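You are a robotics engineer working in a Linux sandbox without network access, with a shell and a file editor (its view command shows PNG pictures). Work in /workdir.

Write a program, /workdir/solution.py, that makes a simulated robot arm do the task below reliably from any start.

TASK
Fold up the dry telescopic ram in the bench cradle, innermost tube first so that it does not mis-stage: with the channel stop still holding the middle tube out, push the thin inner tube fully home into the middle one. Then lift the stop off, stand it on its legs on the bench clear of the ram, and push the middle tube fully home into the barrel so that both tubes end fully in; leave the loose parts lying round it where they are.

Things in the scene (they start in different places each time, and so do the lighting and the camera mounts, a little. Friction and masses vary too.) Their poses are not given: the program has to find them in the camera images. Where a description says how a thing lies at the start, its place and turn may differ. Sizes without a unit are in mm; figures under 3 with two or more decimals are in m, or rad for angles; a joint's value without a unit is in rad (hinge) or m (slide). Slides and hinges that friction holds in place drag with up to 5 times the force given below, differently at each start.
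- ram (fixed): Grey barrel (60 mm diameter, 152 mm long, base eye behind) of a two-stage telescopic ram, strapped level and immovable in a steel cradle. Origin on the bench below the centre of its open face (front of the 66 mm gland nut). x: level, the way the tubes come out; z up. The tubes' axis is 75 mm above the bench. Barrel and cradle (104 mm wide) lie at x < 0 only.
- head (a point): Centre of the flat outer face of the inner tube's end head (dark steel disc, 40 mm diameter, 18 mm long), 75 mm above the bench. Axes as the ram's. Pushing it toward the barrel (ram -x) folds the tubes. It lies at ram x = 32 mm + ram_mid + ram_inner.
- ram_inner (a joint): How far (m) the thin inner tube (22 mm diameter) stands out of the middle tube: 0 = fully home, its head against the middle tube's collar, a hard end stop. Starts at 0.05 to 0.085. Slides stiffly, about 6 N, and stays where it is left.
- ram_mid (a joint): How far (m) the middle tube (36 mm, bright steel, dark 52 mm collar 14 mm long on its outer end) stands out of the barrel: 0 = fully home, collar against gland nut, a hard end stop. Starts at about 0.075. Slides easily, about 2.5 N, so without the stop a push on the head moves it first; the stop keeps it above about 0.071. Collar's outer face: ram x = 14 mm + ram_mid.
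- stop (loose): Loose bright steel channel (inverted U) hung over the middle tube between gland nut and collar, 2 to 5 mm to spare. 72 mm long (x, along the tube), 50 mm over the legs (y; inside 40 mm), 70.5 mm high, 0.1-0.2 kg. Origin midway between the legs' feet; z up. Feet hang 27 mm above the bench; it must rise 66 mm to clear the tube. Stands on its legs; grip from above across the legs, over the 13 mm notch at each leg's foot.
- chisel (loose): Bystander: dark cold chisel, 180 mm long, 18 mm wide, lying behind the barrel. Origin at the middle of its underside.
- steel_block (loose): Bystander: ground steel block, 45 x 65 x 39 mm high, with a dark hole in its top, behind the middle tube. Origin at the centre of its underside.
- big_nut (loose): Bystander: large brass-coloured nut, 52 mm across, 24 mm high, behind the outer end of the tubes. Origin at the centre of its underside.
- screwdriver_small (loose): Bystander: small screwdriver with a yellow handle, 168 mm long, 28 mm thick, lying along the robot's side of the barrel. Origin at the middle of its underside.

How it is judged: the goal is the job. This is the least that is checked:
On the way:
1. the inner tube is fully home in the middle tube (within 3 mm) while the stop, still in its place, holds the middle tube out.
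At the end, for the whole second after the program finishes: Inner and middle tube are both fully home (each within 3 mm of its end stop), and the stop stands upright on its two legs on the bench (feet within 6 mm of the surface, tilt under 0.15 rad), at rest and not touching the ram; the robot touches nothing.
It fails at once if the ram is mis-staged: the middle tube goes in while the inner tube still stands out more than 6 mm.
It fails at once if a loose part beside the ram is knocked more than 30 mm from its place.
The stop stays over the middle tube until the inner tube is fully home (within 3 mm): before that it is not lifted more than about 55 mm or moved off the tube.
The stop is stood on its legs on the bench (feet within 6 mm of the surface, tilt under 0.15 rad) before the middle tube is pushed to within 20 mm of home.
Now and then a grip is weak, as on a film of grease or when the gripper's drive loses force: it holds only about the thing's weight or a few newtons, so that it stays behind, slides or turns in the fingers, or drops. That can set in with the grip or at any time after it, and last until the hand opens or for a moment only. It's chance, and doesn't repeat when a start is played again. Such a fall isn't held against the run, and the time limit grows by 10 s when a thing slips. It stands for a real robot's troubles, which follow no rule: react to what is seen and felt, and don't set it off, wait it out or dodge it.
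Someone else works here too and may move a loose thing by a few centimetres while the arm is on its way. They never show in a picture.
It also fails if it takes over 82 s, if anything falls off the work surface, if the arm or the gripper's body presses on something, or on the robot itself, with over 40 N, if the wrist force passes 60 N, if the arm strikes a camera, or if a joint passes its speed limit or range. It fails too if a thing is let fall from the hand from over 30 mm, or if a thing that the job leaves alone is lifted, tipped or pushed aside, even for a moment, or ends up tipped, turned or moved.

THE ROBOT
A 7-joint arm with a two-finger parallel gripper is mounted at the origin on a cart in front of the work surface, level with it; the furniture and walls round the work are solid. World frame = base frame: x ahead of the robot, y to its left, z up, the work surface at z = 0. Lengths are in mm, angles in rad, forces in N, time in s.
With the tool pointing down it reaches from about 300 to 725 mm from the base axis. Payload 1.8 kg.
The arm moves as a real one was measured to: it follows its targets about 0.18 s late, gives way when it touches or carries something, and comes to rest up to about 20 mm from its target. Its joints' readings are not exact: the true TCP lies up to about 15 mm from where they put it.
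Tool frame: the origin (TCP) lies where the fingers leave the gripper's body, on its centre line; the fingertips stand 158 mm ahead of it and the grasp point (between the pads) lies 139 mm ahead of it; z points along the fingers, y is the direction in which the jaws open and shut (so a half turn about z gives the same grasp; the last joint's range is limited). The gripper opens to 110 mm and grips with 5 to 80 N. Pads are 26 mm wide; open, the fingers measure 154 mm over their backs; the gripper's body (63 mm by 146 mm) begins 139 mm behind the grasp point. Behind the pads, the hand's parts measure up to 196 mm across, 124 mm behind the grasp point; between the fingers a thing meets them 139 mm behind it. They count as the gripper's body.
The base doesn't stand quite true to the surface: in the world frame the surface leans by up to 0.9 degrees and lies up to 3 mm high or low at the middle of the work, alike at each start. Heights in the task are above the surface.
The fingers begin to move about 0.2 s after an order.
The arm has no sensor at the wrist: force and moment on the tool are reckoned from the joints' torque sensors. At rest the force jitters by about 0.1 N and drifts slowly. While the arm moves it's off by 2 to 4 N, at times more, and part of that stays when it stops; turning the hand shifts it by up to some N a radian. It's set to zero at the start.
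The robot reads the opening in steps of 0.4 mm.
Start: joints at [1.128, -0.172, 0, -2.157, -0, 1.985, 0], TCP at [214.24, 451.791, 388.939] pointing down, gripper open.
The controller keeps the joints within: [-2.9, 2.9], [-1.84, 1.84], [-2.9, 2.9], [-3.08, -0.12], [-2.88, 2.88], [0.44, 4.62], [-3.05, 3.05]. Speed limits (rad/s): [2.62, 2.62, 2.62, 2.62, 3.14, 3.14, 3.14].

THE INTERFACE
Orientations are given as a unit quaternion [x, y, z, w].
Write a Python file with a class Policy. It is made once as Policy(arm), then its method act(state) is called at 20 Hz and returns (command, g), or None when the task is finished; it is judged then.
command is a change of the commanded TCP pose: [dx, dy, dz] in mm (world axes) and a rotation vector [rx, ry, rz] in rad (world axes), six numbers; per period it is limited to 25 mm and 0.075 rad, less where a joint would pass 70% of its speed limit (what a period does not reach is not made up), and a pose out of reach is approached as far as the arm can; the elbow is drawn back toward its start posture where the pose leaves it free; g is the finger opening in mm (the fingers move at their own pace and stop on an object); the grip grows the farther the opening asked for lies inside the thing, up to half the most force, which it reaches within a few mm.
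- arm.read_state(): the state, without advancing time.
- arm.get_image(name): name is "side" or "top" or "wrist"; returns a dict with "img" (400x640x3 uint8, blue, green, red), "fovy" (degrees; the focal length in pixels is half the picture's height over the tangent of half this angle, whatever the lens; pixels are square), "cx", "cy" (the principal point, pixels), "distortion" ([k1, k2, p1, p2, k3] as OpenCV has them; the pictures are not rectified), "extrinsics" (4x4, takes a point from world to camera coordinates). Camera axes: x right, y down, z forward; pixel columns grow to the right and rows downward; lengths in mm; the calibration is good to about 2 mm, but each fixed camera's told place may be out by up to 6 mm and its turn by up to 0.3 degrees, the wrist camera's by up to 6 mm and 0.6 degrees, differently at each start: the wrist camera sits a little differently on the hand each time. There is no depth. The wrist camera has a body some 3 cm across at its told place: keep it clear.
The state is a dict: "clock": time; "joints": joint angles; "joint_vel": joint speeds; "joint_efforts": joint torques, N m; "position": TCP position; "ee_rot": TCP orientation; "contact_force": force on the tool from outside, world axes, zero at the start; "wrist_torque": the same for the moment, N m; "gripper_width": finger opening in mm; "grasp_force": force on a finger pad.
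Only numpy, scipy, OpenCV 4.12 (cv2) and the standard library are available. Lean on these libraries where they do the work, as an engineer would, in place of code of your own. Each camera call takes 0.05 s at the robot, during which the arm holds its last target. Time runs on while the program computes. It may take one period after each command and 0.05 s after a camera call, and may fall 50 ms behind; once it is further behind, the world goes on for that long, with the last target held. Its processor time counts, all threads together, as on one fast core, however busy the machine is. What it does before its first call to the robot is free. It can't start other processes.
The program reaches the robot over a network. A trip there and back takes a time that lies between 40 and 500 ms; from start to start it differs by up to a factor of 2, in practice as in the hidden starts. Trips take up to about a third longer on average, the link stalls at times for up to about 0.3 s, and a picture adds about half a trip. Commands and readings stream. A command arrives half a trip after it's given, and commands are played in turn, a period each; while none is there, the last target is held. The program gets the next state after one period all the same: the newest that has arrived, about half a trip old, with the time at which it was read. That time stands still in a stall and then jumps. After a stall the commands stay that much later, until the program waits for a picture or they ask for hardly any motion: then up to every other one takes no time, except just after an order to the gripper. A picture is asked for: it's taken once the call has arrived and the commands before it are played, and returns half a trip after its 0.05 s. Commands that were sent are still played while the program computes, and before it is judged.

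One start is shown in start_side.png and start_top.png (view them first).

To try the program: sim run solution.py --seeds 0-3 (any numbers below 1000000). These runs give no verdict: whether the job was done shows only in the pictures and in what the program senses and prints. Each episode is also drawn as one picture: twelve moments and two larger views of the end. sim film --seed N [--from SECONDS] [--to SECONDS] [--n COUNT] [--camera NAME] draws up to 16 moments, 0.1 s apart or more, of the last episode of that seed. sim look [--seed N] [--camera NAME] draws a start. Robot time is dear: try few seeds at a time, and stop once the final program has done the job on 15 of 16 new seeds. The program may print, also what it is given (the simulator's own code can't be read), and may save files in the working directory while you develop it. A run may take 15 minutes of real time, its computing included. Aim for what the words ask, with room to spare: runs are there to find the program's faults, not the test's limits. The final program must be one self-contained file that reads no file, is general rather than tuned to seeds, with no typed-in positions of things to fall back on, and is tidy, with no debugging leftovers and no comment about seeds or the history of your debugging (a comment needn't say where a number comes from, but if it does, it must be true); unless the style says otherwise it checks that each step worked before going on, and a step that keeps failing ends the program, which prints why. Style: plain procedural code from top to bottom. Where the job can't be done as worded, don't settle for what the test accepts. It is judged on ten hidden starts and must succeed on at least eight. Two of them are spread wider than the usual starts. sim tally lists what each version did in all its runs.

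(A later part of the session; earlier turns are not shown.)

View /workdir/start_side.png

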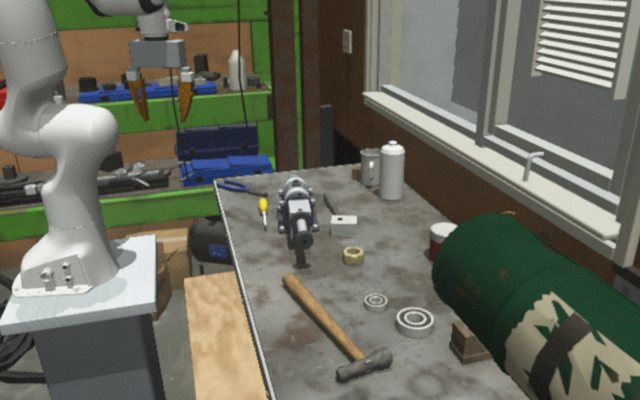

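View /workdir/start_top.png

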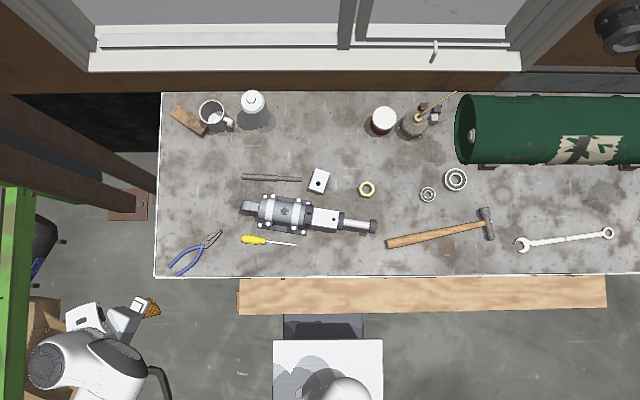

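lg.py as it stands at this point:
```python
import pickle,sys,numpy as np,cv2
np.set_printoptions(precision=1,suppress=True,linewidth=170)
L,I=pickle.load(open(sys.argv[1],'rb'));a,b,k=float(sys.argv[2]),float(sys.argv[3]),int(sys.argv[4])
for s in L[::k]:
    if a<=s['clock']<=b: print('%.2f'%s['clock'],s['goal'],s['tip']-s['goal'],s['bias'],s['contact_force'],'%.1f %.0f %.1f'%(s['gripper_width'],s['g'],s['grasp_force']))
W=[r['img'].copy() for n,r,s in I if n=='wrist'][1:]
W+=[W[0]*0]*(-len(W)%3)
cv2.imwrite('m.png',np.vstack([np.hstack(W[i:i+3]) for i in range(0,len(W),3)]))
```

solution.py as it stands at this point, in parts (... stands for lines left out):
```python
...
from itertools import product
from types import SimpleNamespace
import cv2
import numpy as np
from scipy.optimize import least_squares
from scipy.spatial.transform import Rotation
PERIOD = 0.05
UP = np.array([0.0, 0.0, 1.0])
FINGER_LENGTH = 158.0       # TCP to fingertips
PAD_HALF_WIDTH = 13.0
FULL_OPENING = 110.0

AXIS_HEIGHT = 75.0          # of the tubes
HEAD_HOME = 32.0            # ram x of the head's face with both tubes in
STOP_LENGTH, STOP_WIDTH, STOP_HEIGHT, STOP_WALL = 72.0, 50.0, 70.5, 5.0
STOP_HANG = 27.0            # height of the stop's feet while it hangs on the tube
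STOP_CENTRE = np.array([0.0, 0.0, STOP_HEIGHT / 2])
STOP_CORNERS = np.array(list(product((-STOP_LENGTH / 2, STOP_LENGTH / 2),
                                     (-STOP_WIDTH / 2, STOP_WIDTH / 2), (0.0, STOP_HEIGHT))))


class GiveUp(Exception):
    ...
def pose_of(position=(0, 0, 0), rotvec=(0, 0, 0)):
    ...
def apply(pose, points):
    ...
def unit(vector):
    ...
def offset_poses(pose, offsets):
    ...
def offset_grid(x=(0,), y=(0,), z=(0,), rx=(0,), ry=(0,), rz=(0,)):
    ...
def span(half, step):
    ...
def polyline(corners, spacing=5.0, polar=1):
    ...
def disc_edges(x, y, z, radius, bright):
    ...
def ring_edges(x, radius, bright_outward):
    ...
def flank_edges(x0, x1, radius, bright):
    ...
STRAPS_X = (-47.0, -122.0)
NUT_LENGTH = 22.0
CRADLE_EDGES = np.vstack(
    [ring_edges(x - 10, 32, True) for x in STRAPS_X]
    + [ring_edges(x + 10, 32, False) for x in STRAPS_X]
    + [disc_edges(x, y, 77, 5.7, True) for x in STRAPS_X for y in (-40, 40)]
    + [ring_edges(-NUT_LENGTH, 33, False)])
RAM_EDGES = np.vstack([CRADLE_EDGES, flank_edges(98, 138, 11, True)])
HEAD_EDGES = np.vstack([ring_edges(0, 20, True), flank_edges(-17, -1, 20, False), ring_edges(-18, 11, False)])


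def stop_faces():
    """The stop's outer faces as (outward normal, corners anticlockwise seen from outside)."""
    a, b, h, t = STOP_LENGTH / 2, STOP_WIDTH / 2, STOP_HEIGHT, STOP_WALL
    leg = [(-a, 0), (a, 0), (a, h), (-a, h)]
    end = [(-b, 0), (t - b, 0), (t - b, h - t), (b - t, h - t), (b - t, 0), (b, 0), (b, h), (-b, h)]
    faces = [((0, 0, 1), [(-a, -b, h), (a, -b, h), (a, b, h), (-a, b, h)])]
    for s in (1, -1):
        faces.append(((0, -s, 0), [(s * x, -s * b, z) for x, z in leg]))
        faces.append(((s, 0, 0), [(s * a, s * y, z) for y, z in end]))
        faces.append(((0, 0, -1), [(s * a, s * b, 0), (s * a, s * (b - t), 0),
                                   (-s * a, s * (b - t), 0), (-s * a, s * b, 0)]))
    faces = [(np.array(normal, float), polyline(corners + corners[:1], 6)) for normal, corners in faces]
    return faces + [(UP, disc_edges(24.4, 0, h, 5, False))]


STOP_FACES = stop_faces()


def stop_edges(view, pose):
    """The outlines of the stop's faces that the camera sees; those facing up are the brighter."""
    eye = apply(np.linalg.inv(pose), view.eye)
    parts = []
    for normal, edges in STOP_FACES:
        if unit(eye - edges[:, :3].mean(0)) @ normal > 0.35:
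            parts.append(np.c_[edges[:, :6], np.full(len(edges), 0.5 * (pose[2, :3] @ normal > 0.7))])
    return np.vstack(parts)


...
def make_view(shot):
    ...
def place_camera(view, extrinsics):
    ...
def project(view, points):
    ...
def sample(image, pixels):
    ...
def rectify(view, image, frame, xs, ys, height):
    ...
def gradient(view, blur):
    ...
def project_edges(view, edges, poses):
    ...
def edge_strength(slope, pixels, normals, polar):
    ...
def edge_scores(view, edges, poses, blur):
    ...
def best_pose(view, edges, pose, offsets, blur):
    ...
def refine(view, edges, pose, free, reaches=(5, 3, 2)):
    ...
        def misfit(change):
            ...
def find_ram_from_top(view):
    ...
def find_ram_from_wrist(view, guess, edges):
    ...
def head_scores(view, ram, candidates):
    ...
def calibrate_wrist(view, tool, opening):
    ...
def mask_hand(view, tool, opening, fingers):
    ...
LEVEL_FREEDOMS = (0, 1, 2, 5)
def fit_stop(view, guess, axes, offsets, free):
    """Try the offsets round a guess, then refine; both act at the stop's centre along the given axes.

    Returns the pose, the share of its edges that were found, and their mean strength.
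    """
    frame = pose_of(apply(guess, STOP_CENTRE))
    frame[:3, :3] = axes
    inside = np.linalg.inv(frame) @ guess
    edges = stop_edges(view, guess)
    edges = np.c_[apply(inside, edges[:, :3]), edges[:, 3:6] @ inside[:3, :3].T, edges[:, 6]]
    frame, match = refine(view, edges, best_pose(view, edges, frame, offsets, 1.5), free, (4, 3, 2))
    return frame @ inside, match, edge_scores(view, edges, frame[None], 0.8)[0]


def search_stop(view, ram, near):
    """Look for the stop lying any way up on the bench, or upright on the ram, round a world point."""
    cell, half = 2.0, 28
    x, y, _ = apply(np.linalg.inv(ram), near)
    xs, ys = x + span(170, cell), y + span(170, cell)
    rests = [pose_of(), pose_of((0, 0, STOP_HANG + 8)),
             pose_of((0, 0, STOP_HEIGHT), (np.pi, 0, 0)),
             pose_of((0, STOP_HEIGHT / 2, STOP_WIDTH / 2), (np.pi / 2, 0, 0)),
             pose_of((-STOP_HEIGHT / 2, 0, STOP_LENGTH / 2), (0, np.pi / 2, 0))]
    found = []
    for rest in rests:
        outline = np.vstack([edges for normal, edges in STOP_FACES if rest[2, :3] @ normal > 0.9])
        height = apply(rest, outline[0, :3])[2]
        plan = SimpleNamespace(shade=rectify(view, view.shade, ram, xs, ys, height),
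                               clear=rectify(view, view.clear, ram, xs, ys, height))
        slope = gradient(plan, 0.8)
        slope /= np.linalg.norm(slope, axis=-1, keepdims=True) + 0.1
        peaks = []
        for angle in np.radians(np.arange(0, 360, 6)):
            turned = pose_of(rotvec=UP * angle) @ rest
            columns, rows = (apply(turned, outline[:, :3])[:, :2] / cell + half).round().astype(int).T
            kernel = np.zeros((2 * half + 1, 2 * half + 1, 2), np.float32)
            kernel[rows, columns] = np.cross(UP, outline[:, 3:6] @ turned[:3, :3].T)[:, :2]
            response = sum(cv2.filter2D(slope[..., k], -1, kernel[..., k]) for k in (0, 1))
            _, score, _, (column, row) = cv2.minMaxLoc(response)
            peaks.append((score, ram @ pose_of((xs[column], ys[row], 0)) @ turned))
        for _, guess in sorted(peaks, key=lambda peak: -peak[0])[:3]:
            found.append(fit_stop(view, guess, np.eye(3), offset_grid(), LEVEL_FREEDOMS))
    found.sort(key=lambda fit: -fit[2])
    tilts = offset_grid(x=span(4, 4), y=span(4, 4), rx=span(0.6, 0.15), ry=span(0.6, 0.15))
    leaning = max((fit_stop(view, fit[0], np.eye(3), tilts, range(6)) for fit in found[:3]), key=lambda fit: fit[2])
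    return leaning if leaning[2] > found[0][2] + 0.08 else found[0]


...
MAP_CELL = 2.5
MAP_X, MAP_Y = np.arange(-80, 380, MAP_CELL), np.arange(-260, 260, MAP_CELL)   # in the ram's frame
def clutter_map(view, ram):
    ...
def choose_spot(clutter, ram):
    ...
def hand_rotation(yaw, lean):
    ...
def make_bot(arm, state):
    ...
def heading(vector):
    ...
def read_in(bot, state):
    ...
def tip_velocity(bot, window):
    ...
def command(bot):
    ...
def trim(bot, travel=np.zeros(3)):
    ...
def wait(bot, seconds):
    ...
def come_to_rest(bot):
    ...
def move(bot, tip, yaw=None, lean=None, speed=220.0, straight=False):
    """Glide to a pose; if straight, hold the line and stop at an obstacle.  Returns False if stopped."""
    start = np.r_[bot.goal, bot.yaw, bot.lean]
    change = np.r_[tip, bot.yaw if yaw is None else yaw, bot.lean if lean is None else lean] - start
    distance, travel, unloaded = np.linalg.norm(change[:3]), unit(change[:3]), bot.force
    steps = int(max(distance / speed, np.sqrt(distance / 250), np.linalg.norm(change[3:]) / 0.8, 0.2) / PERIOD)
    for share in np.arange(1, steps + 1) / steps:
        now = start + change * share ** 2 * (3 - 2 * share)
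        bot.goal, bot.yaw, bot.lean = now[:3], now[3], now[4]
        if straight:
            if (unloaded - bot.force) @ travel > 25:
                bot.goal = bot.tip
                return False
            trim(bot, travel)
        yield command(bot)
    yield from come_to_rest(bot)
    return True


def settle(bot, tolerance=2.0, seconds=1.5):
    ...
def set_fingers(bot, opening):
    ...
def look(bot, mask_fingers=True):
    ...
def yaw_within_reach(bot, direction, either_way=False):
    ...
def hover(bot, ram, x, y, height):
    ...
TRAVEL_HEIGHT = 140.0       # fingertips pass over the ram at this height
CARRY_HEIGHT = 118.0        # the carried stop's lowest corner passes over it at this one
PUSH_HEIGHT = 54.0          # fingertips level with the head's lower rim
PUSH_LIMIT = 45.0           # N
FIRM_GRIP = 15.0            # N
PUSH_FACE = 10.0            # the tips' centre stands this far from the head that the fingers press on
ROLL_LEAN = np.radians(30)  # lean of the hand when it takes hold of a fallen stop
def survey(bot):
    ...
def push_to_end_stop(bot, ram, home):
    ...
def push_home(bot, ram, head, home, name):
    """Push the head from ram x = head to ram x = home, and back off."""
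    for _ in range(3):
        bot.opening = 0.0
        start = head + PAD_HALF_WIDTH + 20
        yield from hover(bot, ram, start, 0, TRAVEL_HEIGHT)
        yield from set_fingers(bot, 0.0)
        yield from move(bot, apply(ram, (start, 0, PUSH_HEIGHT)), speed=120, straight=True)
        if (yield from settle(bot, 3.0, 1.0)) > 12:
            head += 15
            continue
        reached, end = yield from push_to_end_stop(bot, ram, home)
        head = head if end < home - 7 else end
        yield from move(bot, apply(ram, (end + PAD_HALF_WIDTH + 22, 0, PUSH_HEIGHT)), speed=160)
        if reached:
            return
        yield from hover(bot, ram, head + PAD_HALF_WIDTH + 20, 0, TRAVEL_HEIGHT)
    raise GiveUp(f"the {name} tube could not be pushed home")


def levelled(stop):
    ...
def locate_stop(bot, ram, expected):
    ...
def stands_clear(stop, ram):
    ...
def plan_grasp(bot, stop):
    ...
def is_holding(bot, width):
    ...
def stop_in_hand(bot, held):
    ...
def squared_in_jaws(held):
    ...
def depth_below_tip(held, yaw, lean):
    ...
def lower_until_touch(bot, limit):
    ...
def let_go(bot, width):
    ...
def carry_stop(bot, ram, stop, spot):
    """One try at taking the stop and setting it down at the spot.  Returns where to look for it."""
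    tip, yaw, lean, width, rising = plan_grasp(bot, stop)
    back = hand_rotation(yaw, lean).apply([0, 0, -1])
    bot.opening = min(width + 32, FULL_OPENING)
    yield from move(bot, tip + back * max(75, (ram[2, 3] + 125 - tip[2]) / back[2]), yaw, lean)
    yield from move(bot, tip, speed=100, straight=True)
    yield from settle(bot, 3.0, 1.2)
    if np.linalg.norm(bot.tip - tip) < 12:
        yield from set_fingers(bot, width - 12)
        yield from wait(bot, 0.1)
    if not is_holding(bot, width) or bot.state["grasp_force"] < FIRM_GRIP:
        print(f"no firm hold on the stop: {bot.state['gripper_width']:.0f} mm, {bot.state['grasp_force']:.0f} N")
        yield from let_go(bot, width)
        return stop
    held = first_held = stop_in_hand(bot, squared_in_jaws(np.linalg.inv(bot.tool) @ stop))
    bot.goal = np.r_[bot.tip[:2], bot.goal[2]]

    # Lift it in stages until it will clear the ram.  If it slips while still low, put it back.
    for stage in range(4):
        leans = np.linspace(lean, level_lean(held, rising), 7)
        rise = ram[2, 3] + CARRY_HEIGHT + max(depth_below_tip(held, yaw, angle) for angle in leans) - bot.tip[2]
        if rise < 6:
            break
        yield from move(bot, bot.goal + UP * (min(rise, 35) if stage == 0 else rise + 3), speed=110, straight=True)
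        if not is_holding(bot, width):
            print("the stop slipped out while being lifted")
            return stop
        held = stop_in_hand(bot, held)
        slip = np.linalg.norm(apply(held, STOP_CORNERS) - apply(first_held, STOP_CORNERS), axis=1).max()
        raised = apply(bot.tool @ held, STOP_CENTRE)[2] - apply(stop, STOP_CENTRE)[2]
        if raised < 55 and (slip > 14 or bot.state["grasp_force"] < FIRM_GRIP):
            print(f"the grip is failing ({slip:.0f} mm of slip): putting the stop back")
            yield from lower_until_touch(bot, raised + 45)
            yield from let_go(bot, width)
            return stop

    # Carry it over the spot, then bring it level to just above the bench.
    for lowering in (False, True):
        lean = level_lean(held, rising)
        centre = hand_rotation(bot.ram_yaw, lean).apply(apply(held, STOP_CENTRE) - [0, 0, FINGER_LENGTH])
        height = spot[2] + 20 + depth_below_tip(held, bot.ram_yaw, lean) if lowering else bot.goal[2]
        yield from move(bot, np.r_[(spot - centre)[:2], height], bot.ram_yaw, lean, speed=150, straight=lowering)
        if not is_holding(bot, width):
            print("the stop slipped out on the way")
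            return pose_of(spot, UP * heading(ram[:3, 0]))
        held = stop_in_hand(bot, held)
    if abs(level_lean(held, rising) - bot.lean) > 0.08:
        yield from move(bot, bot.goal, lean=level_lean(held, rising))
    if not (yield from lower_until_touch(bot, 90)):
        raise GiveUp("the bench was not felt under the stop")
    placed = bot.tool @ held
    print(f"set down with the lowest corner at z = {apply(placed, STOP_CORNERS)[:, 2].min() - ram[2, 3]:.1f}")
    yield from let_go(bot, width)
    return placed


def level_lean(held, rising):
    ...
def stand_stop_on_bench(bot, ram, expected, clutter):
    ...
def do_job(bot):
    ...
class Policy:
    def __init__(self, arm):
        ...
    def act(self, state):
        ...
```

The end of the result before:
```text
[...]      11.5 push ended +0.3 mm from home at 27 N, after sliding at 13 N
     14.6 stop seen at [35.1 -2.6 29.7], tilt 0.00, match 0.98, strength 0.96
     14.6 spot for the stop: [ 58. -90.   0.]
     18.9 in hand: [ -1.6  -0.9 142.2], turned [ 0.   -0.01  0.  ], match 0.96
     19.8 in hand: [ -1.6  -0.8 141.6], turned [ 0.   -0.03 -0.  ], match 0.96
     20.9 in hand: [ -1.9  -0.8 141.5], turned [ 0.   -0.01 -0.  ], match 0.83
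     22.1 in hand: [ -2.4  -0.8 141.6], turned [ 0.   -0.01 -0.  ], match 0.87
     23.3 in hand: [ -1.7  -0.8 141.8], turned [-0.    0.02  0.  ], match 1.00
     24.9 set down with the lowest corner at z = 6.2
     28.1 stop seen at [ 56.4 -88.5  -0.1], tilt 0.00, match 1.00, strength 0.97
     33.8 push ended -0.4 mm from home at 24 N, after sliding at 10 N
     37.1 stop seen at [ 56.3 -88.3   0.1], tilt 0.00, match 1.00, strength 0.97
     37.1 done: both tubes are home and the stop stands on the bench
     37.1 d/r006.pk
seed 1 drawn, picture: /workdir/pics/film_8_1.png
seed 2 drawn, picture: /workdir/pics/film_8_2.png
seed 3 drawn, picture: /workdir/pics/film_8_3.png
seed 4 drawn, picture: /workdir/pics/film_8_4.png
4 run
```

```bash
cd /workdir; python3 lg.py d/r007.pk 16 21 3
```

View /workdir/m.png

```text
16.02 [633.9  82.9  47.5] [-15.2  -0.8  -4.6] [-9.  -3.1 -0. ] [ 1.3 -1.6  0. ] 82.0 82 0.2
16.17 [633.9  82.9  47.5] [-15.1  -0.8  -4.6] [-6.6 -2.9  1.4] [ 1.1 -1.6 -0.1] 82.0 82 0.2
16.32 [633.9  82.9  47.5] [-14.4  -1.   -4.1] [-4.2 -2.6  2.6] [ 0.4 -1.7 -0.3] 82.0 82 0.0
16.47 [633.9  82.9  47.5] [-12.3  -1.2  -2.4] [-1.8 -2.3  3.6] [-1.1 -1.7 -0.9] 82.0 82 0.0
16.62 [633.9  82.9  47.5] [-9.2 -1.1 -0.1] [ 0.6 -2.   3.8] [-1.6 -0.3 -2.2] 82.0 82 0.0
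16.77 [633.9  82.9  47.5] [-6.5 -0.9  2.1] [ 2.8 -1.7  3.4] [-3.4 -1.3 -2.5] 82.0 82 0.0
16.92 [633.9  82.9  47.5] [-3.9 -0.5  3.2] [ 4.3 -1.5  2.5] [-3.2 -0.  -1.9] 82.0 82 0.0
17.07 [633.9  82.9  47.5] [-1.6 -0.2  2.7] [ 4.9 -1.4  1.6] [-1.7  0.2 -1.6] 82.0 82 0.0
17.22 [633.9  82.9  47.5] [-0.1 -0.1  1.3] [ 4.9 -1.4  1.6] [-0.6  1.  -0.6] 82.0 38 0.0
17.37 [633.9  82.9  47.5] [ 0.7 -0.1  0.1] [ 4.9 -1.4  1.6] [-1.2  0.9 -0.4] 82.0 38 0.0
17.52 [633.9  82.9  47.5] [ 0.3 -0.1 -0.6] [ 4.9 -1.4  1.6] [-0.6  1.1 -1.8] 55.2 38 39.9
17.67 [633.9  82.9  47.5] [ 0.3 -0.1 -0.7] [ 4.9 -1.4  1.6] [-0.8  1.  -1.6] 55.2 38 39.9
18.04 [634.2  82.7  54.5] [ 0.  -0.  -7.7] [ 4.9 -1.4  1.6] [-0.9  1.1 -1.3] 55.2 38 39.9
18.19 [634.2  82.7  75.6] [  0.1  -0.  -28.7] [ 4.9 -1.4  1.6] [-1.2  0.9 -2.7] 55.2 38 39.9
18.34 [634.2  82.7  82.5] [  0.2  -0.  -33.7] [ 4.9 -1.4  1.6] [  5.4   1.1 -19.3] 55.2 38 39.9
18.49 [634.2  82.7  82.5] [  0.3  -0.1 -33.6] [ 4.9 -1.4  1.6] [  4.1  -0.2 -19.8] 55.2 38 40.0
18.64 [634.2  82.7  80.5] [  0.3  -0.1 -31.6] [ 4.9 -1.4  1.6] [  4.1  -0.1 -19.4] 55.2 38 40.0
19.02 [634.2  82.7  74.5] [  0.3  -0.1 -25.6] [ 4.8 -1.4  1.6] [  3.8   0.1 -18.8] 55.2 38 40.0
19.17 [634.2  82.7  68.5] [  0.2  -0.1 -19.7] [ 4.7 -1.3  1.6] [  3.3  -0.1 -16.1] 55.2 38 40.0
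19.32 [634.2  82.7  59.2] [  0.2  -0.1 -10.5] [ 4.7 -1.3  1.6] [  2.6  -0.2 -12.7] 55.2 38 40.0
19.47 [634.2  82.7  45.8] [ 0.1 -0.1  2.8] [ 4.7 -1.3  1.6] [ 1.8 -0.3 -9.1] 55.2 38 39.9
19.62 [634.2  82.7  45.8] [-0.  -0.2  2.5] [ 4.7 -1.3  1.6] [ 0.5 -0.7 -1.5] 55.2 38 39.9
19.77 [634.2  82.7  45.8] [-0.3 -0.2  2. ] [ 4.7 -1.3  1.6] [ 1.5 -0.4 -1.1] 55.2 38 39.9
19.92 [634.2  82.7  45.8] [-0.4 -0.2  1.6] [ 4.7 -1.3  1.6] [ 1.7  0.3 -0.8] 55.2 76 39.9
20.07 [634.2  82.7  45.8] [-0.4 -0.2  1.6] [ 4.7 -1.3  1.6] [ 1.5  0.4 -0.7] 55.2 76 39.9
20.22 [634.2  82.7  45.8] [-0.5 -0.6  1.3] [ 4.7 -1.3  1.6] [ 0.5 -0.4 -0.3] 74.5 76 0.0
20.37 [634.2  82.7  62. ] [ -0.5  -0.9 -14.9] [ 4.9 -1.1  1.6] [-0.2 -0.2 -0.5] 76.0 76 0.0
20.52 [634.2  82.7  94.4] [ -0.2  -0.9 -47. ] [ 5.  -0.8  1.6] [-1.  -0.1 -1.5] 76.0 76 0.0
20.67 [634.2  82.7 118.7] [  4.9   0.1 -63.1] [ 4.  -0.7  1.6] [-1.4 -0.9 -3.2] 76.0 76 0.0
20.82 [634.2  82.7 120.8] [  8.4   0.7 -38.9] [ 3.4 -0.7  1.6] [-1.  -0.9 -3.5] 76.0 76 0.1
20.97 [634.2  82.7 120.8] [ 9.7  0.8 -9.3] [ 3.4 -0.7  1.6] [ 0.  -0.1 -0.8] 76.0 76 0.0
```

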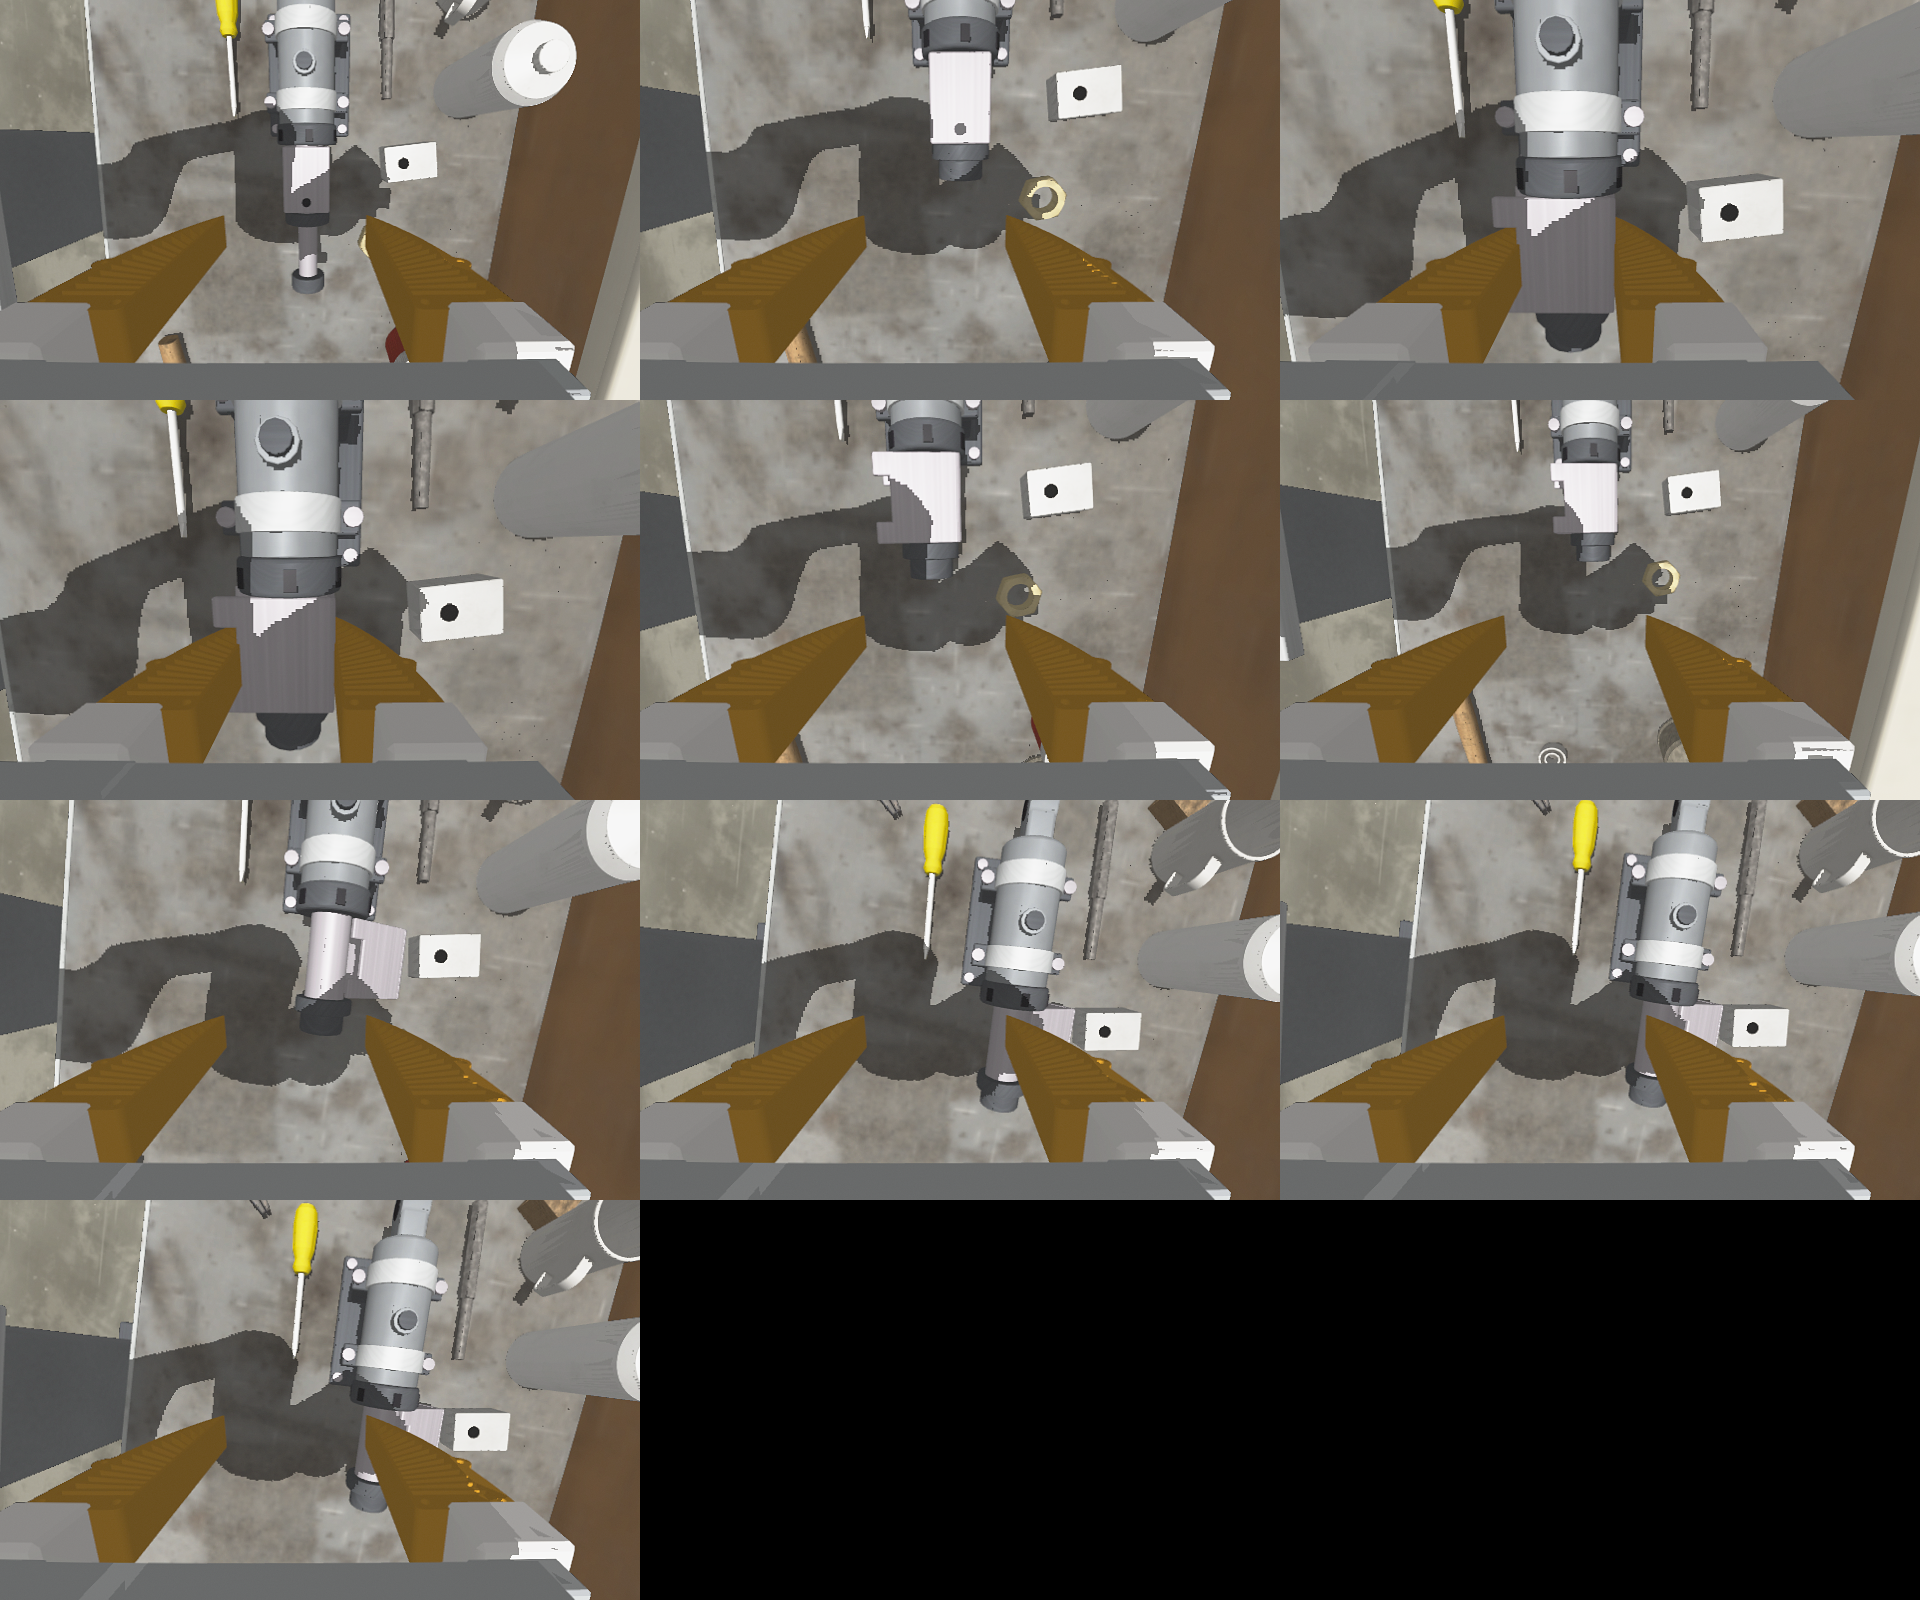

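```bash
cd /workdir; python3 lg.py d/r007.pk 3 16.1 3; sim film --seed 3 --from 14.5 --to 17.6 --n 8 --camera wrist
```

```text
3.05 [630.4  54.  200. ] [-18.6   8.1  -2. ] [0. 0. 0.] [-0.4 -0.5 -1.2] 110.0 110 0.0
3.20 [630.4  54.  200. ] [-6.6 -2.1 -3.4] [0. 0. 0.] [ 0.2 -1.1 -1.3] 110.0 110 0.0
3.35 [630.4  54.  200. ] [-1.2 -4.5 -4.4] [0. 0. 0.] [-1.9 -1.4 -2.4] 110.0 110 0.0
3.50 [630.4  54.  200. ] [-0.2 -1.5 -4.5] [0. 0. 0.] [-1.  -1.9 -1.8] 110.0 110 0.0
3.65 [630.4  54.  200. ] [ 0.2  0.9 -4.3] [0. 0. 0.] [-2.2 -1.4 -2. ] 110.0 110 0.0
4.02 [631.6  39.3 193.1] [-0.5 16.8  2.1] [0. 0. 0.] [-2.  -0.2 -2.5] 110.0 0 0.0
4.17 [634.4   4.2 176.5] [-3.3 50.9 18.4] [0. 0. 0.] [-1.8  1.2 -1.8] 110.0 0 0.0
4.32 [637.7 -37.6 156.7] [-6.3 78.3 34.5] [0. 0. 0.] [-2.4  2.7 -1.5] 64.6 0 0.0
4.47 [640.5 -72.7 140.2] [-9.  76.5 38.7] [0. 0. 0.] [-1.4  0.6 -0.5] 8.3 0 0.0
4.62 [641.7 -87.4 133.3] [-8.1 44.  26.2] [0. 0. 0.] [ 0.1  0.8 -1.8] 0.4 0 0.0
4.77 [641.7 -87.4 133.3] [-8.   5.2  6.9] [0. 0. 0.] [-2.3 -1.3 -1.9] 0.4 0 0.0
4.92 [641.7 -87.4 133.3] [ -9.2 -10.2  -3.9] [0. 0. 0.] [-1.6 -2.2 -2.7] 0.4 0 0.0
5.07 [641.7 -87.4 133.3] [-8.1 -5.  -5.2] [0. 0. 0.] [ 0.7 -1.3 -1.6] 0.4 0 0.0
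5.22 [641.7 -87.4 133.3] [-6.6  1.6 -5.7] [0. 0. 0.] [-0.5  0.4 -3.2] 0.4 0 0.0
5.37 [641.7 -87.4 133.3] [-6.1  3.3 -6. ] [0. 0. 0.] [-0.7  0.3 -2.7] 0.4 0 0.0
5.52 [641.7 -87.4 123.1] [-5.9  3.   3.9] [ 1.8 -0.9  0. ] [-0.1 -0.2 -2.7] 0.4 0 0.0
5.67 [641.7 -87.4  99.4] [-5.3  3.2 27.3] [ 3.5 -1.8  0. ] [-0.  -0.  -2.4] 0.4 0 0.0
5.82 [641.7 -87.4  72.3] [-2.5  3.2 50.8] [ 4.6 -2.8  0. ] [ 0.9 -0.4  0.5] 0.4 0 0.0
5.97 [641.7 -87.4  52. ] [ 0.5  1.9 52.4] [ 4.7 -3.5  0. ] [-0.4 -0.4  0. ] 0.4 0 0.0
6.12 [641.7 -87.4  47.3] [ 0.9  0.3 27.5] [ 4.5 -3.8  0. ] [-1.3  1.2 -1.5] 0.4 0 0.0
6.27 [641.7 -87.4  47.3] [ 0.  -0.7  2.5] [ 4.5 -3.8  0. ] [-0.3 -0.3 -2.2] 0.4 0 0.0
6.42 [641.7 -87.4  47.3] [-0.4 -0.7 -6.5] [ 4.5 -3.8  0. ] [-0.7 -0.1 -1.9] 0.4 0 0.0
6.57 [641.7 -87.4  47.3] [ 0.2 -0.6 -6.3] [ 4.5 -3.6  1.9] [-1.   0.5 -0.1] 0.4 0 0.0
6.72 [641.7 -87.4  47.3] [ 0.3 -0.7 -6.4] [ 4.4 -3.4  3.8] [-0.8  0.7  0.1] 0.4 0 0.0
6.87 [641.7 -87.4  47.3] [ 0.7 -0.6 -5.5] [ 4.3 -3.2  5.6] [-1.8  0.3 -0.7] 0.4 0 0.0
7.02 [641.7 -87.4  47.3] [ 1.5 -0.5 -3.5] [ 3.9 -3.   6.9] [-2.1 -0.6 -0.6] 0.4 0 0.0
7.17 [641.6 -84.9  47.3] [ 2.5 -2.9 -1.5] [ 3.3 -2.9  7.5] [-1.5 -1.4 -1.3] 0.4 0 0.0
7.32 [641.2 -77.4  47.3] [  3.5 -10.3  -0.1] [ 2.4 -3.   7.7] [-1.5 -1.3 -1.9] 0.4 0 0.0
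7.47 [640.9 -69.9  47.3] [  4.4 -15.6   0.7] [ 1.4 -3.   7.6] [-1.9 -1.7 -2.5] 0.4 0 0.0
7.62 [640.6 -62.4  47.3] [  5.5 -17.8   1.1] [ 0.1 -3.1  7.3] [-0.8 -1.7 -1.8] 0.4 0 0.0
7.77 [640.2 -54.9  47.3] [  6.6 -19.1   1.3] [-1.5 -3.1  6.9] [-0.9 -0.9 -2.5] 0.4 0 0.0
7.92 [639.9 -47.4  47.3] [  6.  -19.3   1.1] [-3.2 -3.2  6.5] [-0.2 -1.7 -2.1] 0.4 0 0.0
8.07 [639.6 -39.9  47.3] [  5.4 -23.8   1.2] [-4.5 -3.3  6.2] [ 0.7 -3.8 -2.1] 0.4 0 1.6
8.22 [639.3 -32.4  47.3] [  5.6 -30.8   1.3] [-5.8 -3.3  5.8] [ 1.1 -5.6 -3. ] 0.4 0 2.1
8.37 [638.9 -24.9  47.3] [  5.9 -36.1   1.4] [-7.1 -3.4  5.4] [ 1.7 -8.6 -2. ] 0.4 0 3.6
8.52 [638.6 -17.4  47.3] [  6.3 -43.6   1.6] [-8.4 -3.4  5. ] [  1.9 -10.3  -3.3] 0.4 0 4.6
8.67 [638.3 -10.   47.3] [  6.7 -51.    1.7] [-9.8 -3.5  4.5] [  2.7 -12.   -3.4] 0.4 0 5.8
8.82 [637.9  -2.5  47.3] [  7.1 -57.3   1.8] [-11.1  -3.6   3.9] [  3.  -12.9  -3.1] 0.4 0 6.2
8.97 [637.6   5.   47.3] [  7.2 -59.5   1.8] [-12.5  -3.6   3.4] [  4.  -12.6  -2.7] 0.4 0 6.4
9.12 [637.3  12.5  47.3] [  7.2 -59.3   1.7] [-13.9  -3.7   2.8] [  3.9 -13.   -1.9] 0.4 0 6.4
9.27 [637.   20.   47.3] [  7.1 -58.7   1.6] [-15.2  -3.7   2.4] [  2.7 -14.2  -1.7] 0.4 0 6.4
9.42 [636.6  27.5  47.3] [  7.1 -58.4   1.5] [-16.6  -3.8   1.9] [  4.4 -13.8  -2.5] 0.4 0 6.4
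9.57 [636.3  35.   47.3] [  6.9 -58.2   1.4] [-17.9  -3.9   1.5] [  5.9 -13.5  -1.6] 0.4 0 6.4
9.72 [636.   42.5  47.3] [  6.5 -58.1   1.3] [-19.1  -3.9   1.1] [  5.3 -13.7  -0.7] 0.4 0 6.4
9.87 [635.6  50.   47.3] [  5.8 -58.    1.2] [-20.2  -4.    0.7] [  4.9 -13.2  -1.9] 0.4 0 6.4
10.02 [635.3  57.5  47.3] [  4.7 -58.    1. ] [-20.9  -4.    0.4] [  5.5 -12.5   0.2] 0.4 0 6.4
10.17 [635.   65.   47.3] [  4.2 -60.2   1. ] [-21.4  -4.    0.1] [  6.2 -16.7  -0.9] 0.4 0 8.4
10.32 [634.7  72.5  47.3] [  4.5 -67.7   1.1] [-21.9  -4.   -0.2] [  6.3 -18.9  -1.2] 0.4 0 9.0
10.47 [634.3  80.   47.3] [  4.9 -75.2   1.2] [-22.4  -4.1  -0.6] [  5.2 -21.6  -1.1] 0.4 0 10.5
10.62 [634.   87.4  47.3] [  5.3 -82.8   1.3] [-22.9  -4.1  -1. ] [  5.7 -24.   -0.8] 0.4 0 11.9
10.77 [633.7  94.9  47.3] [  5.6 -90.4   1.5] [-23.4  -4.1  -1.4] [  6.1 -27.2  -1. ] 0.4 0 13.3
10.92 [634.3  81.3  47.3] [  5.1 -76.9   1.6] [-23.4  -4.1  -1.4] [  5.8 -29.6   0.1] 0.4 0 14.7
11.07 [635.7  49.5  47.3] [  3.7 -45.3   1.8] [-23.4  -4.1  -1.4] [  6.3 -30.9  -0.1] 0.4 0 15.5
11.22 [637.3  13.1  47.3] [ 2.1 -9.7  1.8] [-23.4  -4.1  -1.4] [  6.9 -22.3  -0.2] 0.4 0 10.9
11.37 [638.5 -14.2  47.3] [ 0.3 17.1  1.5] [-23.4  -4.1  -1.4] [  4.3 -10.6   0. ] 0.4 0 5.4
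11.52 [638.7 -20.6  47.3] [-8.2 23.  -2.8] [-23.4  -4.1  -1.4] [-0.9  0.5 -2.7] 0.4 0 0.0
11.67 [638.7 -20.6  47.3] [-16.1  10.2  -8. ] [-23.4  -4.1  -1.4] [-1.3 -0.1 -3.1] 0.4 0 0.0
11.82 [638.7 -20.6  47.3] [-17.6  -6.9  -8.7] [-23.4  -4.1  -1.4] [-1.6 -2.  -2.5] 0.4 0 0.0
11.97 [638.7 -20.6  49.3] [-17.6 -10.8 -10.4] [-23.4  -4.1  -1.4] [-0.2  0.  -2.7] 0.4 110 0.0
12.12 [638.7 -20.6  73.1] [-17.4  -8.7 -34.1] [-23.4  -4.1  -1.4] [-0.5 -0.2 -2.8] 0.4 110 0.0
12.27 [638.7 -20.6 107.4] [-17.1  -7.7 -67.8] [-23.4  -4.1  -1.4] [-0.1 -0.4 -3.2] 0.4 110 0.0
12.42 [638.7 -20.6 131.3] [-17.4  -7.5 -82.6] [-23.4  -4.1  -1.4] [-0.9 -1.8 -3.5] 35.9 110 0.0
12.57 [638.7 -20.6 133.3] [-18.8  -7.1 -56.4] [-23.4  -4.1  -1.4] [ 1.4  0.7 -3.9] 96.4 110 0.0
12.72 [638.7 -20.6 133.3] [-18.1  -6.7 -20.1] [-23.4  -4.1  -1.4] [-1.2 -0.8 -1.1] 109.2 110 0.0
12.87 [638.7 -20.6 133.3] [-18.3  -6.5  -0.8] [-23.4  -4.1  -1.4] [-1.9  0.8 -0.3] 110.0 110 0.0
13.02 [638.6 -17.  138.3] [-18.7  -9.9  -5. ] [-23.4  -4.1  -1.4] [-1.1  0.2 -3.2] 110.0 110 0.0
13.17 [638.4 -13.5 143.3] [-19.1 -13.3 -11.8] [-23.4  -4.1  -1.4] [-1.6  0.3 -2.5] 110.0 110 0.0
13.32 [638.4 -13.5 143.3] [-19.4 -11.9 -12.2] [-23.4  -4.1  -1.4] [-1.4 -0.5 -2.7] 110.0 110 0.0
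13.47 [638.4 -13.5 143.3] [-19.6  -7.6 -11.3] [-23.4  -4.1  -1.4] [-1.1 -0.2 -2.1] 110.0 110 0.0
13.62 [638.4 -13.5 143.3] [-19.3  -5.9 -10.2] [-23.4  -4.1  -1.4] [-0.2  0.4 -2.9] 110.0 110 0.0
13.92 [637.7   1.6 140. ] [-18.6 -21.   -6.7] [-23.4  -4.1  -1.4] [-0.3  0.4 -2.4] 110.0 82 0.0
14.07 [636.1  34.7 132.9] [-17.  -52.9   0.5] [-23.4  -4.1  -1.4] [-1.1 -0.5 -2.6] 110.0 82 0.0
14.22 [634.6  67.8 125.8] [-15.3 -71.7   7.5] [-23.4  -4.1  -1.4] [ 0.3 -2.5 -0.5] 84.3 82 0.0
14.37 [633.9  82.9 122.5] [-17.5 -52.    8.5] [-23.4  -4.1  -1.4] [-0.4 -2.7 -2. ] 82.0 82 0.0
14.52 [633.9  82.9 122.5] [-23.5 -14.3   3.4] [-23.4  -4.1  -1.4] [-2.1  1.8 -1.8] 82.0 82 0.0
14.67 [633.9  82.9 122.5] [-27.3   3.8  -0.6] [-23.4  -4.1  -1.4] [-2.3  2.  -3.2] 82.0 82 0.0
14.82 [633.9  82.9 118.9] [-27.4   2.3   2. ] [-21.8  -4.7  -1.4] [-1.9 -0.9 -2.7] 82.0 82 0.0
14.97 [633.9  82.9 103.1] [-27.   -0.8  17.8] [-19.4  -4.7  -1.4] [-2.3  0.1 -2.5] 82.0 82 0.0
15.12 [633.9  82.9  81.3] [-26.1  -1.7  37.1] [-17.   -4.3  -1.4] [-1.3 -1.5 -1.2] 82.0 82 0.0
15.27 [633.9  82.9  60.7] [-23.3  -1.5  45. ] [-14.6  -3.8  -1.4] [-1.   0.3 -0.2] 82.0 82 0.0
15.42 [633.9  82.9  48.5] [-15.2  -0.9  39.2] [-12.2  -3.5  -1.4] [ 1.1 -1.9  0.3] 82.0 82 1.3
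15.57 [633.9  82.9  47.5] [-13.1  -0.7  18.1] [-11.4  -3.4  -1.4] [ 0.1 -1.8 -1.3] 82.0 82 0.4
15.72 [633.9  82.9  47.5] [-14.7  -0.7   0.2] [-11.4  -3.4  -1.4] [ 2.3 -0.7 -2.6] 82.0 82 0.4
15.87 [633.9  82.9  47.5] [-15.2  -0.8  -4.7] [-11.4  -3.4  -1.4] [ 1.5 -1.4 -0.3] 82.0 82 0.3
16.02 [633.9  82.9  47.5] [-15.2  -0.8  -4.6] [-9.  -3.1 -0. ] [ 1.3 -1.6  0. ] 82.0 82 0.2
picture: /workdir/pics/part_0_3.png
```

```bash
cd /workdir; python3 - <<'E'
import re
s=open('part1.py').read()
def rep(name,new):
    global s
    m=re.search(r'^def %s\(.*?(?=^\n\n\S)'%name,s,re.S|re.M); s=s[:m.start()]+new.strip('\n')+'\n'+s[m.end():]
rep('stop_faces','''
def stop_faces():
    """The stop's faces as (outward normal, edges running anticlockwise as seen from outside)."""
    a, b, h, t = STOP_LENGTH / 2, STOP_WIDTH / 2, STOP_HEIGHT, STOP_WALL
    n, d = 18.5, 13.0       # the notch's half length and depth
    leg = [(-a, 0), (-n, 0), (-n, d), (n, d), (n, 0), (a, 0), (a, h), (-a, h)]
    end = [(-b, 0), (t - b, 0), (t - b, h - t), (b - t, h - t), (b - t, 0), (b, 0), (b, h), (-b, h)]
    faces = [((0, 0, 1), [(-a, -b, h), (a, -b, h), (a, b, h), (-a, b, h)]),
             ((0, 0, -1), [(a, t - b, h - t), (-a, t - b, h - t), (-a, b - t, h - t), (a, b - t, h - t)])]
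    for s in (1, -1):
        faces.append(((0, -s, 0), [(s * x, -s * b, z) for x, z in leg]))
        faces.append(((0, -s, 0), [(s * x, s * (b - t), min(z, h - t)) for x, z in leg]))
        faces.append(((s, 0, 0), [(s * a, s * y, z) for y, z in end]))
        for x0, x1, z in ((-a, -n, 0), (-n, n, d), (n, a, 0)):
            faces.append(((0, 0, -1), [(s * x1, s * b, z), (s * x1, s * (b - t), z),
                                       (s * x0, s * (b - t), z), (s * x0, s * b, z)]))
    faces = [(np.array(normal, float), polyline(corners + corners[:1], 6)) for normal, corners in faces]
    return faces + [(UP, disc_edges(24.4, 0, h, 5, False))]
''')
rep('stop_edges','''
def stop_edges(eye, pose):
    """The stop's edges that are seen from a point; faces that look up tend to be the brighter."""
    eye = apply(np.linalg.inv(pose), eye)
    parts = []
    for normal, edges in STOP_FACES:
        if unit(eye - edges[:, :3].mean(0)) @ normal > 0.35:
            parts.append(np.c_[edges[:, :6], np.full(len(edges), 0.5 * (pose[2, :3] @ normal > 0.7))])
    edges = np.vstack(parts)
    rays = edges[:, None, :3] + np.arange(2, 100, 2)[:, None] * unit(eye - edges[:, None, :3])
    x, y, z = abs(rays[..., 0]), abs(rays[..., 1]), rays[..., 2]
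    within = (x < STOP_LENGTH / 2) & (y < STOP_WIDTH / 2) & (z > 0) & (z < STOP_HEIGHT)
    hollow = (y < STOP_WIDTH / 2 - STOP_WALL) & (z < STOP_HEIGHT - STOP_WALL)
    notch = (x < NOTCH_LENGTH / 2) & (z < NOTCH_DEPTH)
    return edges[~(within & ~hollow & ~notch).any(1)]
''')
s=s.replace("    n, d = 18.5, 13.0       # the notch's half length and depth\n","    n, d = NOTCH_LENGTH / 2, NOTCH_DEPTH\n").replace("STOP_HANG = ","NOTCH_LENGTH, NOTCH_DEPTH = 37.0, 13.0\nSTOP_HANG = ")
open('part1.py','w').write(s)
s=open('part2.py').read()
s=s.replace("stop_edges(view, guess)","stop_edges(view.eye, guess)")
s=s.replace('''        outline = np.vstack([edges for normal, edges in STOP_FACES if rest[2, :3] @ normal > 0.9])
        height = apply(rest, outline[0, :3])[2]
''','''        outline = stop_edges(1e5 * UP, rest)
        heights = apply(rest, outline[:, :3])[:, 2]
        height = heights.max()
        outline = outline[heights > height - 15]
''')
s=s.replace('''            trim(bot, travel)
        yield command(bot)
    yield from come''','''            trim(bot, travel)
        else:
            bot.bias = bot.bias * np.exp(-distance / steps / 25)    # it only holds where it was learnt
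        yield command(bot)
    yield from come''')
s=s.replace('''        reached, end = yield from push_to_end_stop(bot, ram, home)
''','''        reached, end = yield from push_to_end_stop(bot, ram, home)
''')
s=s.replace('''    bot.opening = min(width + 32, FULL_OPENING)
''','''    bot.opening = min(width + 40, FULL_OPENING)
''')
s=s.replace('''    yield from move(bot, tip, speed=100, straight=True)
    yield from settle(bot, 3.0, 1.2)
''','''    if (yield from settle(bot, 4.0, 2.5)) > 9:
        print("the hand does not come to its place over the stop")
        return stop
    yield from move(bot, tip, speed=100, straight=True)
    yield from settle(bot, 4.0, 1.2)
''')
s=s.replace('''        yield from set_fingers(bot, 0.0)
        yield from move''','''        yield from set_fingers(bot, 0.0)
        yield from settle(bot, 6.0, 1.5)
        yield from move''').replace("settle(bot, 3.0, 1.0)) > 12","settle(bot, 4.0, 1.0)) > 12")
open('part2.py','w').write(s)
E
cat > hook.py <<'E'

# drop injection: open the fingers at a point of the first carry
_d={'done':0,'p0':None}
def hook(s,st,r):
    if r is None: return r
    b=s.bot
    if _d['done']==0 and b.opening==38 and st['gripper_width']<52:
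        if _d['p0'] is None:
            _d['p0']=b.tip.copy(); _d['k']=int(open('k').read()); open('k','w').write(str(_d['k']+1))
        if np.linalg.norm((b.tip-_d['p0'])[:2])>DROPS[_d['k']%len(DROPS)]: _d['done']=1; print('DROP',_d['k'])
    if _d['done']==1:
        if b.opening!=38: _d['done']=2
        else: return r[0],60.
    return r
E
cat part1.py part2.py > solution.py; cat solution.py tail.py > dev.py; sim run dev.py --seeds 3
echo 0 > k; (cat dev.py hook.py; echo "DROPS=[12,25,40]") > drop.py; for s in 5 6 7; do sim run drop.py --seeds $s; done
```

```text
seed 3: ran (37.98 s, 0.31 s of it while the program computed)
  peaks (forces smoothed over 0.04 s; joint_speed as a share of its limit): {'wrist_N': 31.96, 'joint_speed': 0.31}
  printed:
      3.7 ram at [632.6 117.4  -6.7], match 0.85; head at x = 172
     10.5 push ended -0.8 mm from home at 28 N, after sliding at 15 N
     13.4 stop seen at [34.9 -0.6 31.7], tilt 0.00, match 1.00, strength 0.94
     13.4 spot for the stop: [155. -90.   0.]
     17.3 in hand: [  1.6  -0.6 139.8], turned [ 0.   -0.02  0.  ], match 0.96
     18.2 in hand: [  1.4  -0.6 139.1], turned [ 0.   -0.03 -0.  ], match 0.90
     19.3 in hand: [ -0.6  -0.6 140.6], turned [ 0.   -0.04 -0.  ], match 0.90
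     20.9 in hand: [  0.8  -0.6 139.2], turned [-0.    0.03 -0.  ], match 0.79
     22.0 in hand: [  1.4  -0.6 139.2], turned [0.   0.02 0.  ], match 0.94
     23.1 set down with the lowest corner at z = 10.1
     26.3 stop seen at [154.2 -91.5   5.2], tilt 0.00, match 0.96, strength 0.94
     33.0 push ended -1.4 mm from home at 22 N, after sliding at 8 N
     36.5 stop seen at [154.6 -91.5   5.6], tilt 0.00, match 0.94, strength 0.92
     36.5 done: both tubes are home and the stop stands on the bench
     36.5 d/r008.pk
seed 3 drawn, picture: /workdir/pics/film_9_3.png
1 run
seed 5: ran (60.83 s, 1.76 s of it while the program computed)
  peaks (forces smoothed over 0.04 s; joint_speed as a share of its limit): {'wrist_N': 33.1, 'joint_speed': 0.72}
  printed:
      3.1 ram at [605.9 227.2  -5.5], match 0.92; head at x = 175
     10.2 push ended +0.8 mm from home at 31 N, after sliding at 18 N
     13.0 stop seen at [35.1 -1.8 29.6], tilt 0.00, match 1.00, strength 0.99
     13.0 spot for the stop: [ 50. -90.   0.]
     16.5 in hand: [  1.3  -0.8 139. ], turned [-0.   -0.01 -0.  ], match 0.88
     17.4 in hand: [  1.   -0.7 139. ], turned [ 0.   -0.02 -0.  ], match 0.92
     18.5 in hand: [  0.   -0.8 139.5], turned [ 0.   -0.02  0.  ], match 0.85
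     19.0 DROP 0
     19.6 the stop slipped out on the way
     20.7 stop seen at [ -16.8 -139.8   23.8], tilt 1.57, match 0.95, strength 0.77
     31.5 in hand: [-2.010e+01  1.000e-01  1.601e+02], turned [-0.   -0.02 -0.02], match 0.80
     32.7 in hand: [-20.7  -0.  160.7], turned [-0.   -0.01  0.  ], match 0.95
     34.5 in hand: [-19.8   0.4 159.5], turned [ 0.    0.01 -0.  ], match 0.95
     40.4 in hand: [-20.9   0.2 160. ], turned [0.   0.02 0.01], match 0.93
     41.6 in hand: [-20.5   0.2 159.2], turned [-0.  0.  0.], match 0.94
     43.2 set down with the lowest corner at z = -2.3
     47.5 stop seen at [ 51.2 -86.8   1.9], tilt 0.00, match 1.00, strength 0.99
     55.7 push ended +2.9 mm from home at 29 N, after sliding at 15 N
     59.2 stop seen at [ 52.1 -86.4   2.3], tilt 0.00, match 1.00, strength 0.99
     59.2 done: both tubes are home and the stop stands on the bench
     59.2 d/r009.pk
seed 5 drawn, picture: /workdir/pics/film_10_5.png
1 run
seed 6: ran (67.12 s, 11.32 s of it while the program computed)
  peaks (forces smoothed over 0.04 s; joint_speed as a share of its limit): {'wrist_N': 31.49, 'joint_speed': 0.52}
  printed:
      3.1 ram at [505.3  80.9  -7.9], match 0.85; head at x = 189
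     10.4 push ended -0.6 mm from home at 27 N, after sliding at 13 N
     12.9 stop seen at [35.3 -1.9 32. ], tilt 0.00, match 1.00, strength 0.99
     12.9 spot for the stop: [ 50. -90.   0.]
     16.4 in hand: [ -0.4  -0.7 138.9], turned [ 0.   -0.01  0.01], match 0.88
     17.3 in hand: [ -0.3  -0.6 138.5], turned [ 0.   -0.02 -0.  ], match 0.92
     18.5 in hand: [ -1.   -0.7 138.9], turned [-0.   -0.02 -0.01], match 0.83
     19.1 DROP 1
     19.7 the stop slipped out on the way
     20.7 stop seen at [  19.9 -129.9   22.1], tilt 1.57, match 0.37, strength 0.36
     23.1 stop seen at [  29.5 -175.    49.4], tilt 1.57, match 0.57, strength 0.51
     25.6 stop seen at [-37.4 -66.9  19.1], tilt 1.57, match 0.71, strength 0.55
     30.6 no firm hold on the stop: 90 mm, 21 N
     33.5 stop seen at [-147.3  -68.    13.4], tilt 1.57, match 0.56, strength 0.51
     36.0 stop seen at [-55.5 -68.4  18.8], tilt 1.57, match 0.78, strength 0.63
     40.9 no firm hold on the stop: 90 mm, 17 N
     43.9 stop seen at [-60.2 -68.1  11.4], tilt 1.57, match 0.71, strength 0.58
     48.7 no firm hold on the stop: 90 mm, 16 N
     51.6 stop seen at [-149.   -68.6   13.1], tilt 1.57, match 0.60, strength 0.52
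     58.6 no firm hold on the stop: 90 mm, 18 N
     64.3 stop seen at [-61.1 -67.   14.9], tilt 1.57, match 0.70, strength 0.60
     64.3 giving up: the stop could not be stood on the bench
     64.3 d/r010.pk
seed 6 drawn, picture: /workdir/pics/film_11_6.png
1 run
seed 7: ran (64.33 s, 1.79 s of it while the program computed)
  peaks (forces smoothed over 0.04 s; joint_speed as a share of its limit): {'wrist_N': 31.81, 'joint_speed': 0.51}
  printed:
      3.3 ram at [538.3  49.   -6.7], match 0.86; head at x = 197
     10.9 push ended -0.9 mm from home at 29 N, after sliding at 15 N
     14.0 stop seen at [35.1 -2.4 32.2], tilt 0.00, match 1.00, strength 0.98
     14.0 spot for the stop: [230.  35.   0.]
     17.5 in hand: [ -0.6  -1.1 139.3], turned [ 0.   -0.01  0.01], match 0.88
     18.5 in hand: [ -0.9  -1.  138.6], turned [ 0.   -0.04 -0.  ], match 0.83
     19.6 in hand: [ -0.6  -0.9 138.5], turned [-0.  0. -0.], match 0.96
     20.3 DROP 2
     21.3 the stop slipped out on the way
     22.3 stop seen at [171.   58.1  30.6], tilt 1.57, match 0.93, strength 0.81
     29.7 the hand does not come to its place over the stop
     33.6 stop seen at [171.6  58.7  31.2], tilt 1.57, match 0.98, strength 0.88
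     39.4 the hand does not come to its place over the stop
     43.3 stop seen at [171.6  58.8  31.2], tilt 1.57, match 0.96, strength 0.88
     49.2 the hand does not come to its place over the stop
     53.2 stop seen at [171.5  58.7  30.9], tilt 1.57, match 0.96, strength 0.88
     58.9 the hand does not come to its place over the stop
     62.8 stop seen at [171.5  58.6  31.1], tilt 1.57, match 0.96, strength 0.88
     62.8 giving up: the stop could not be stood on the bench
     62.8 d/r011.pk
seed 7 drawn, picture: /workdir/pics/film_12_7.png
1 run
```

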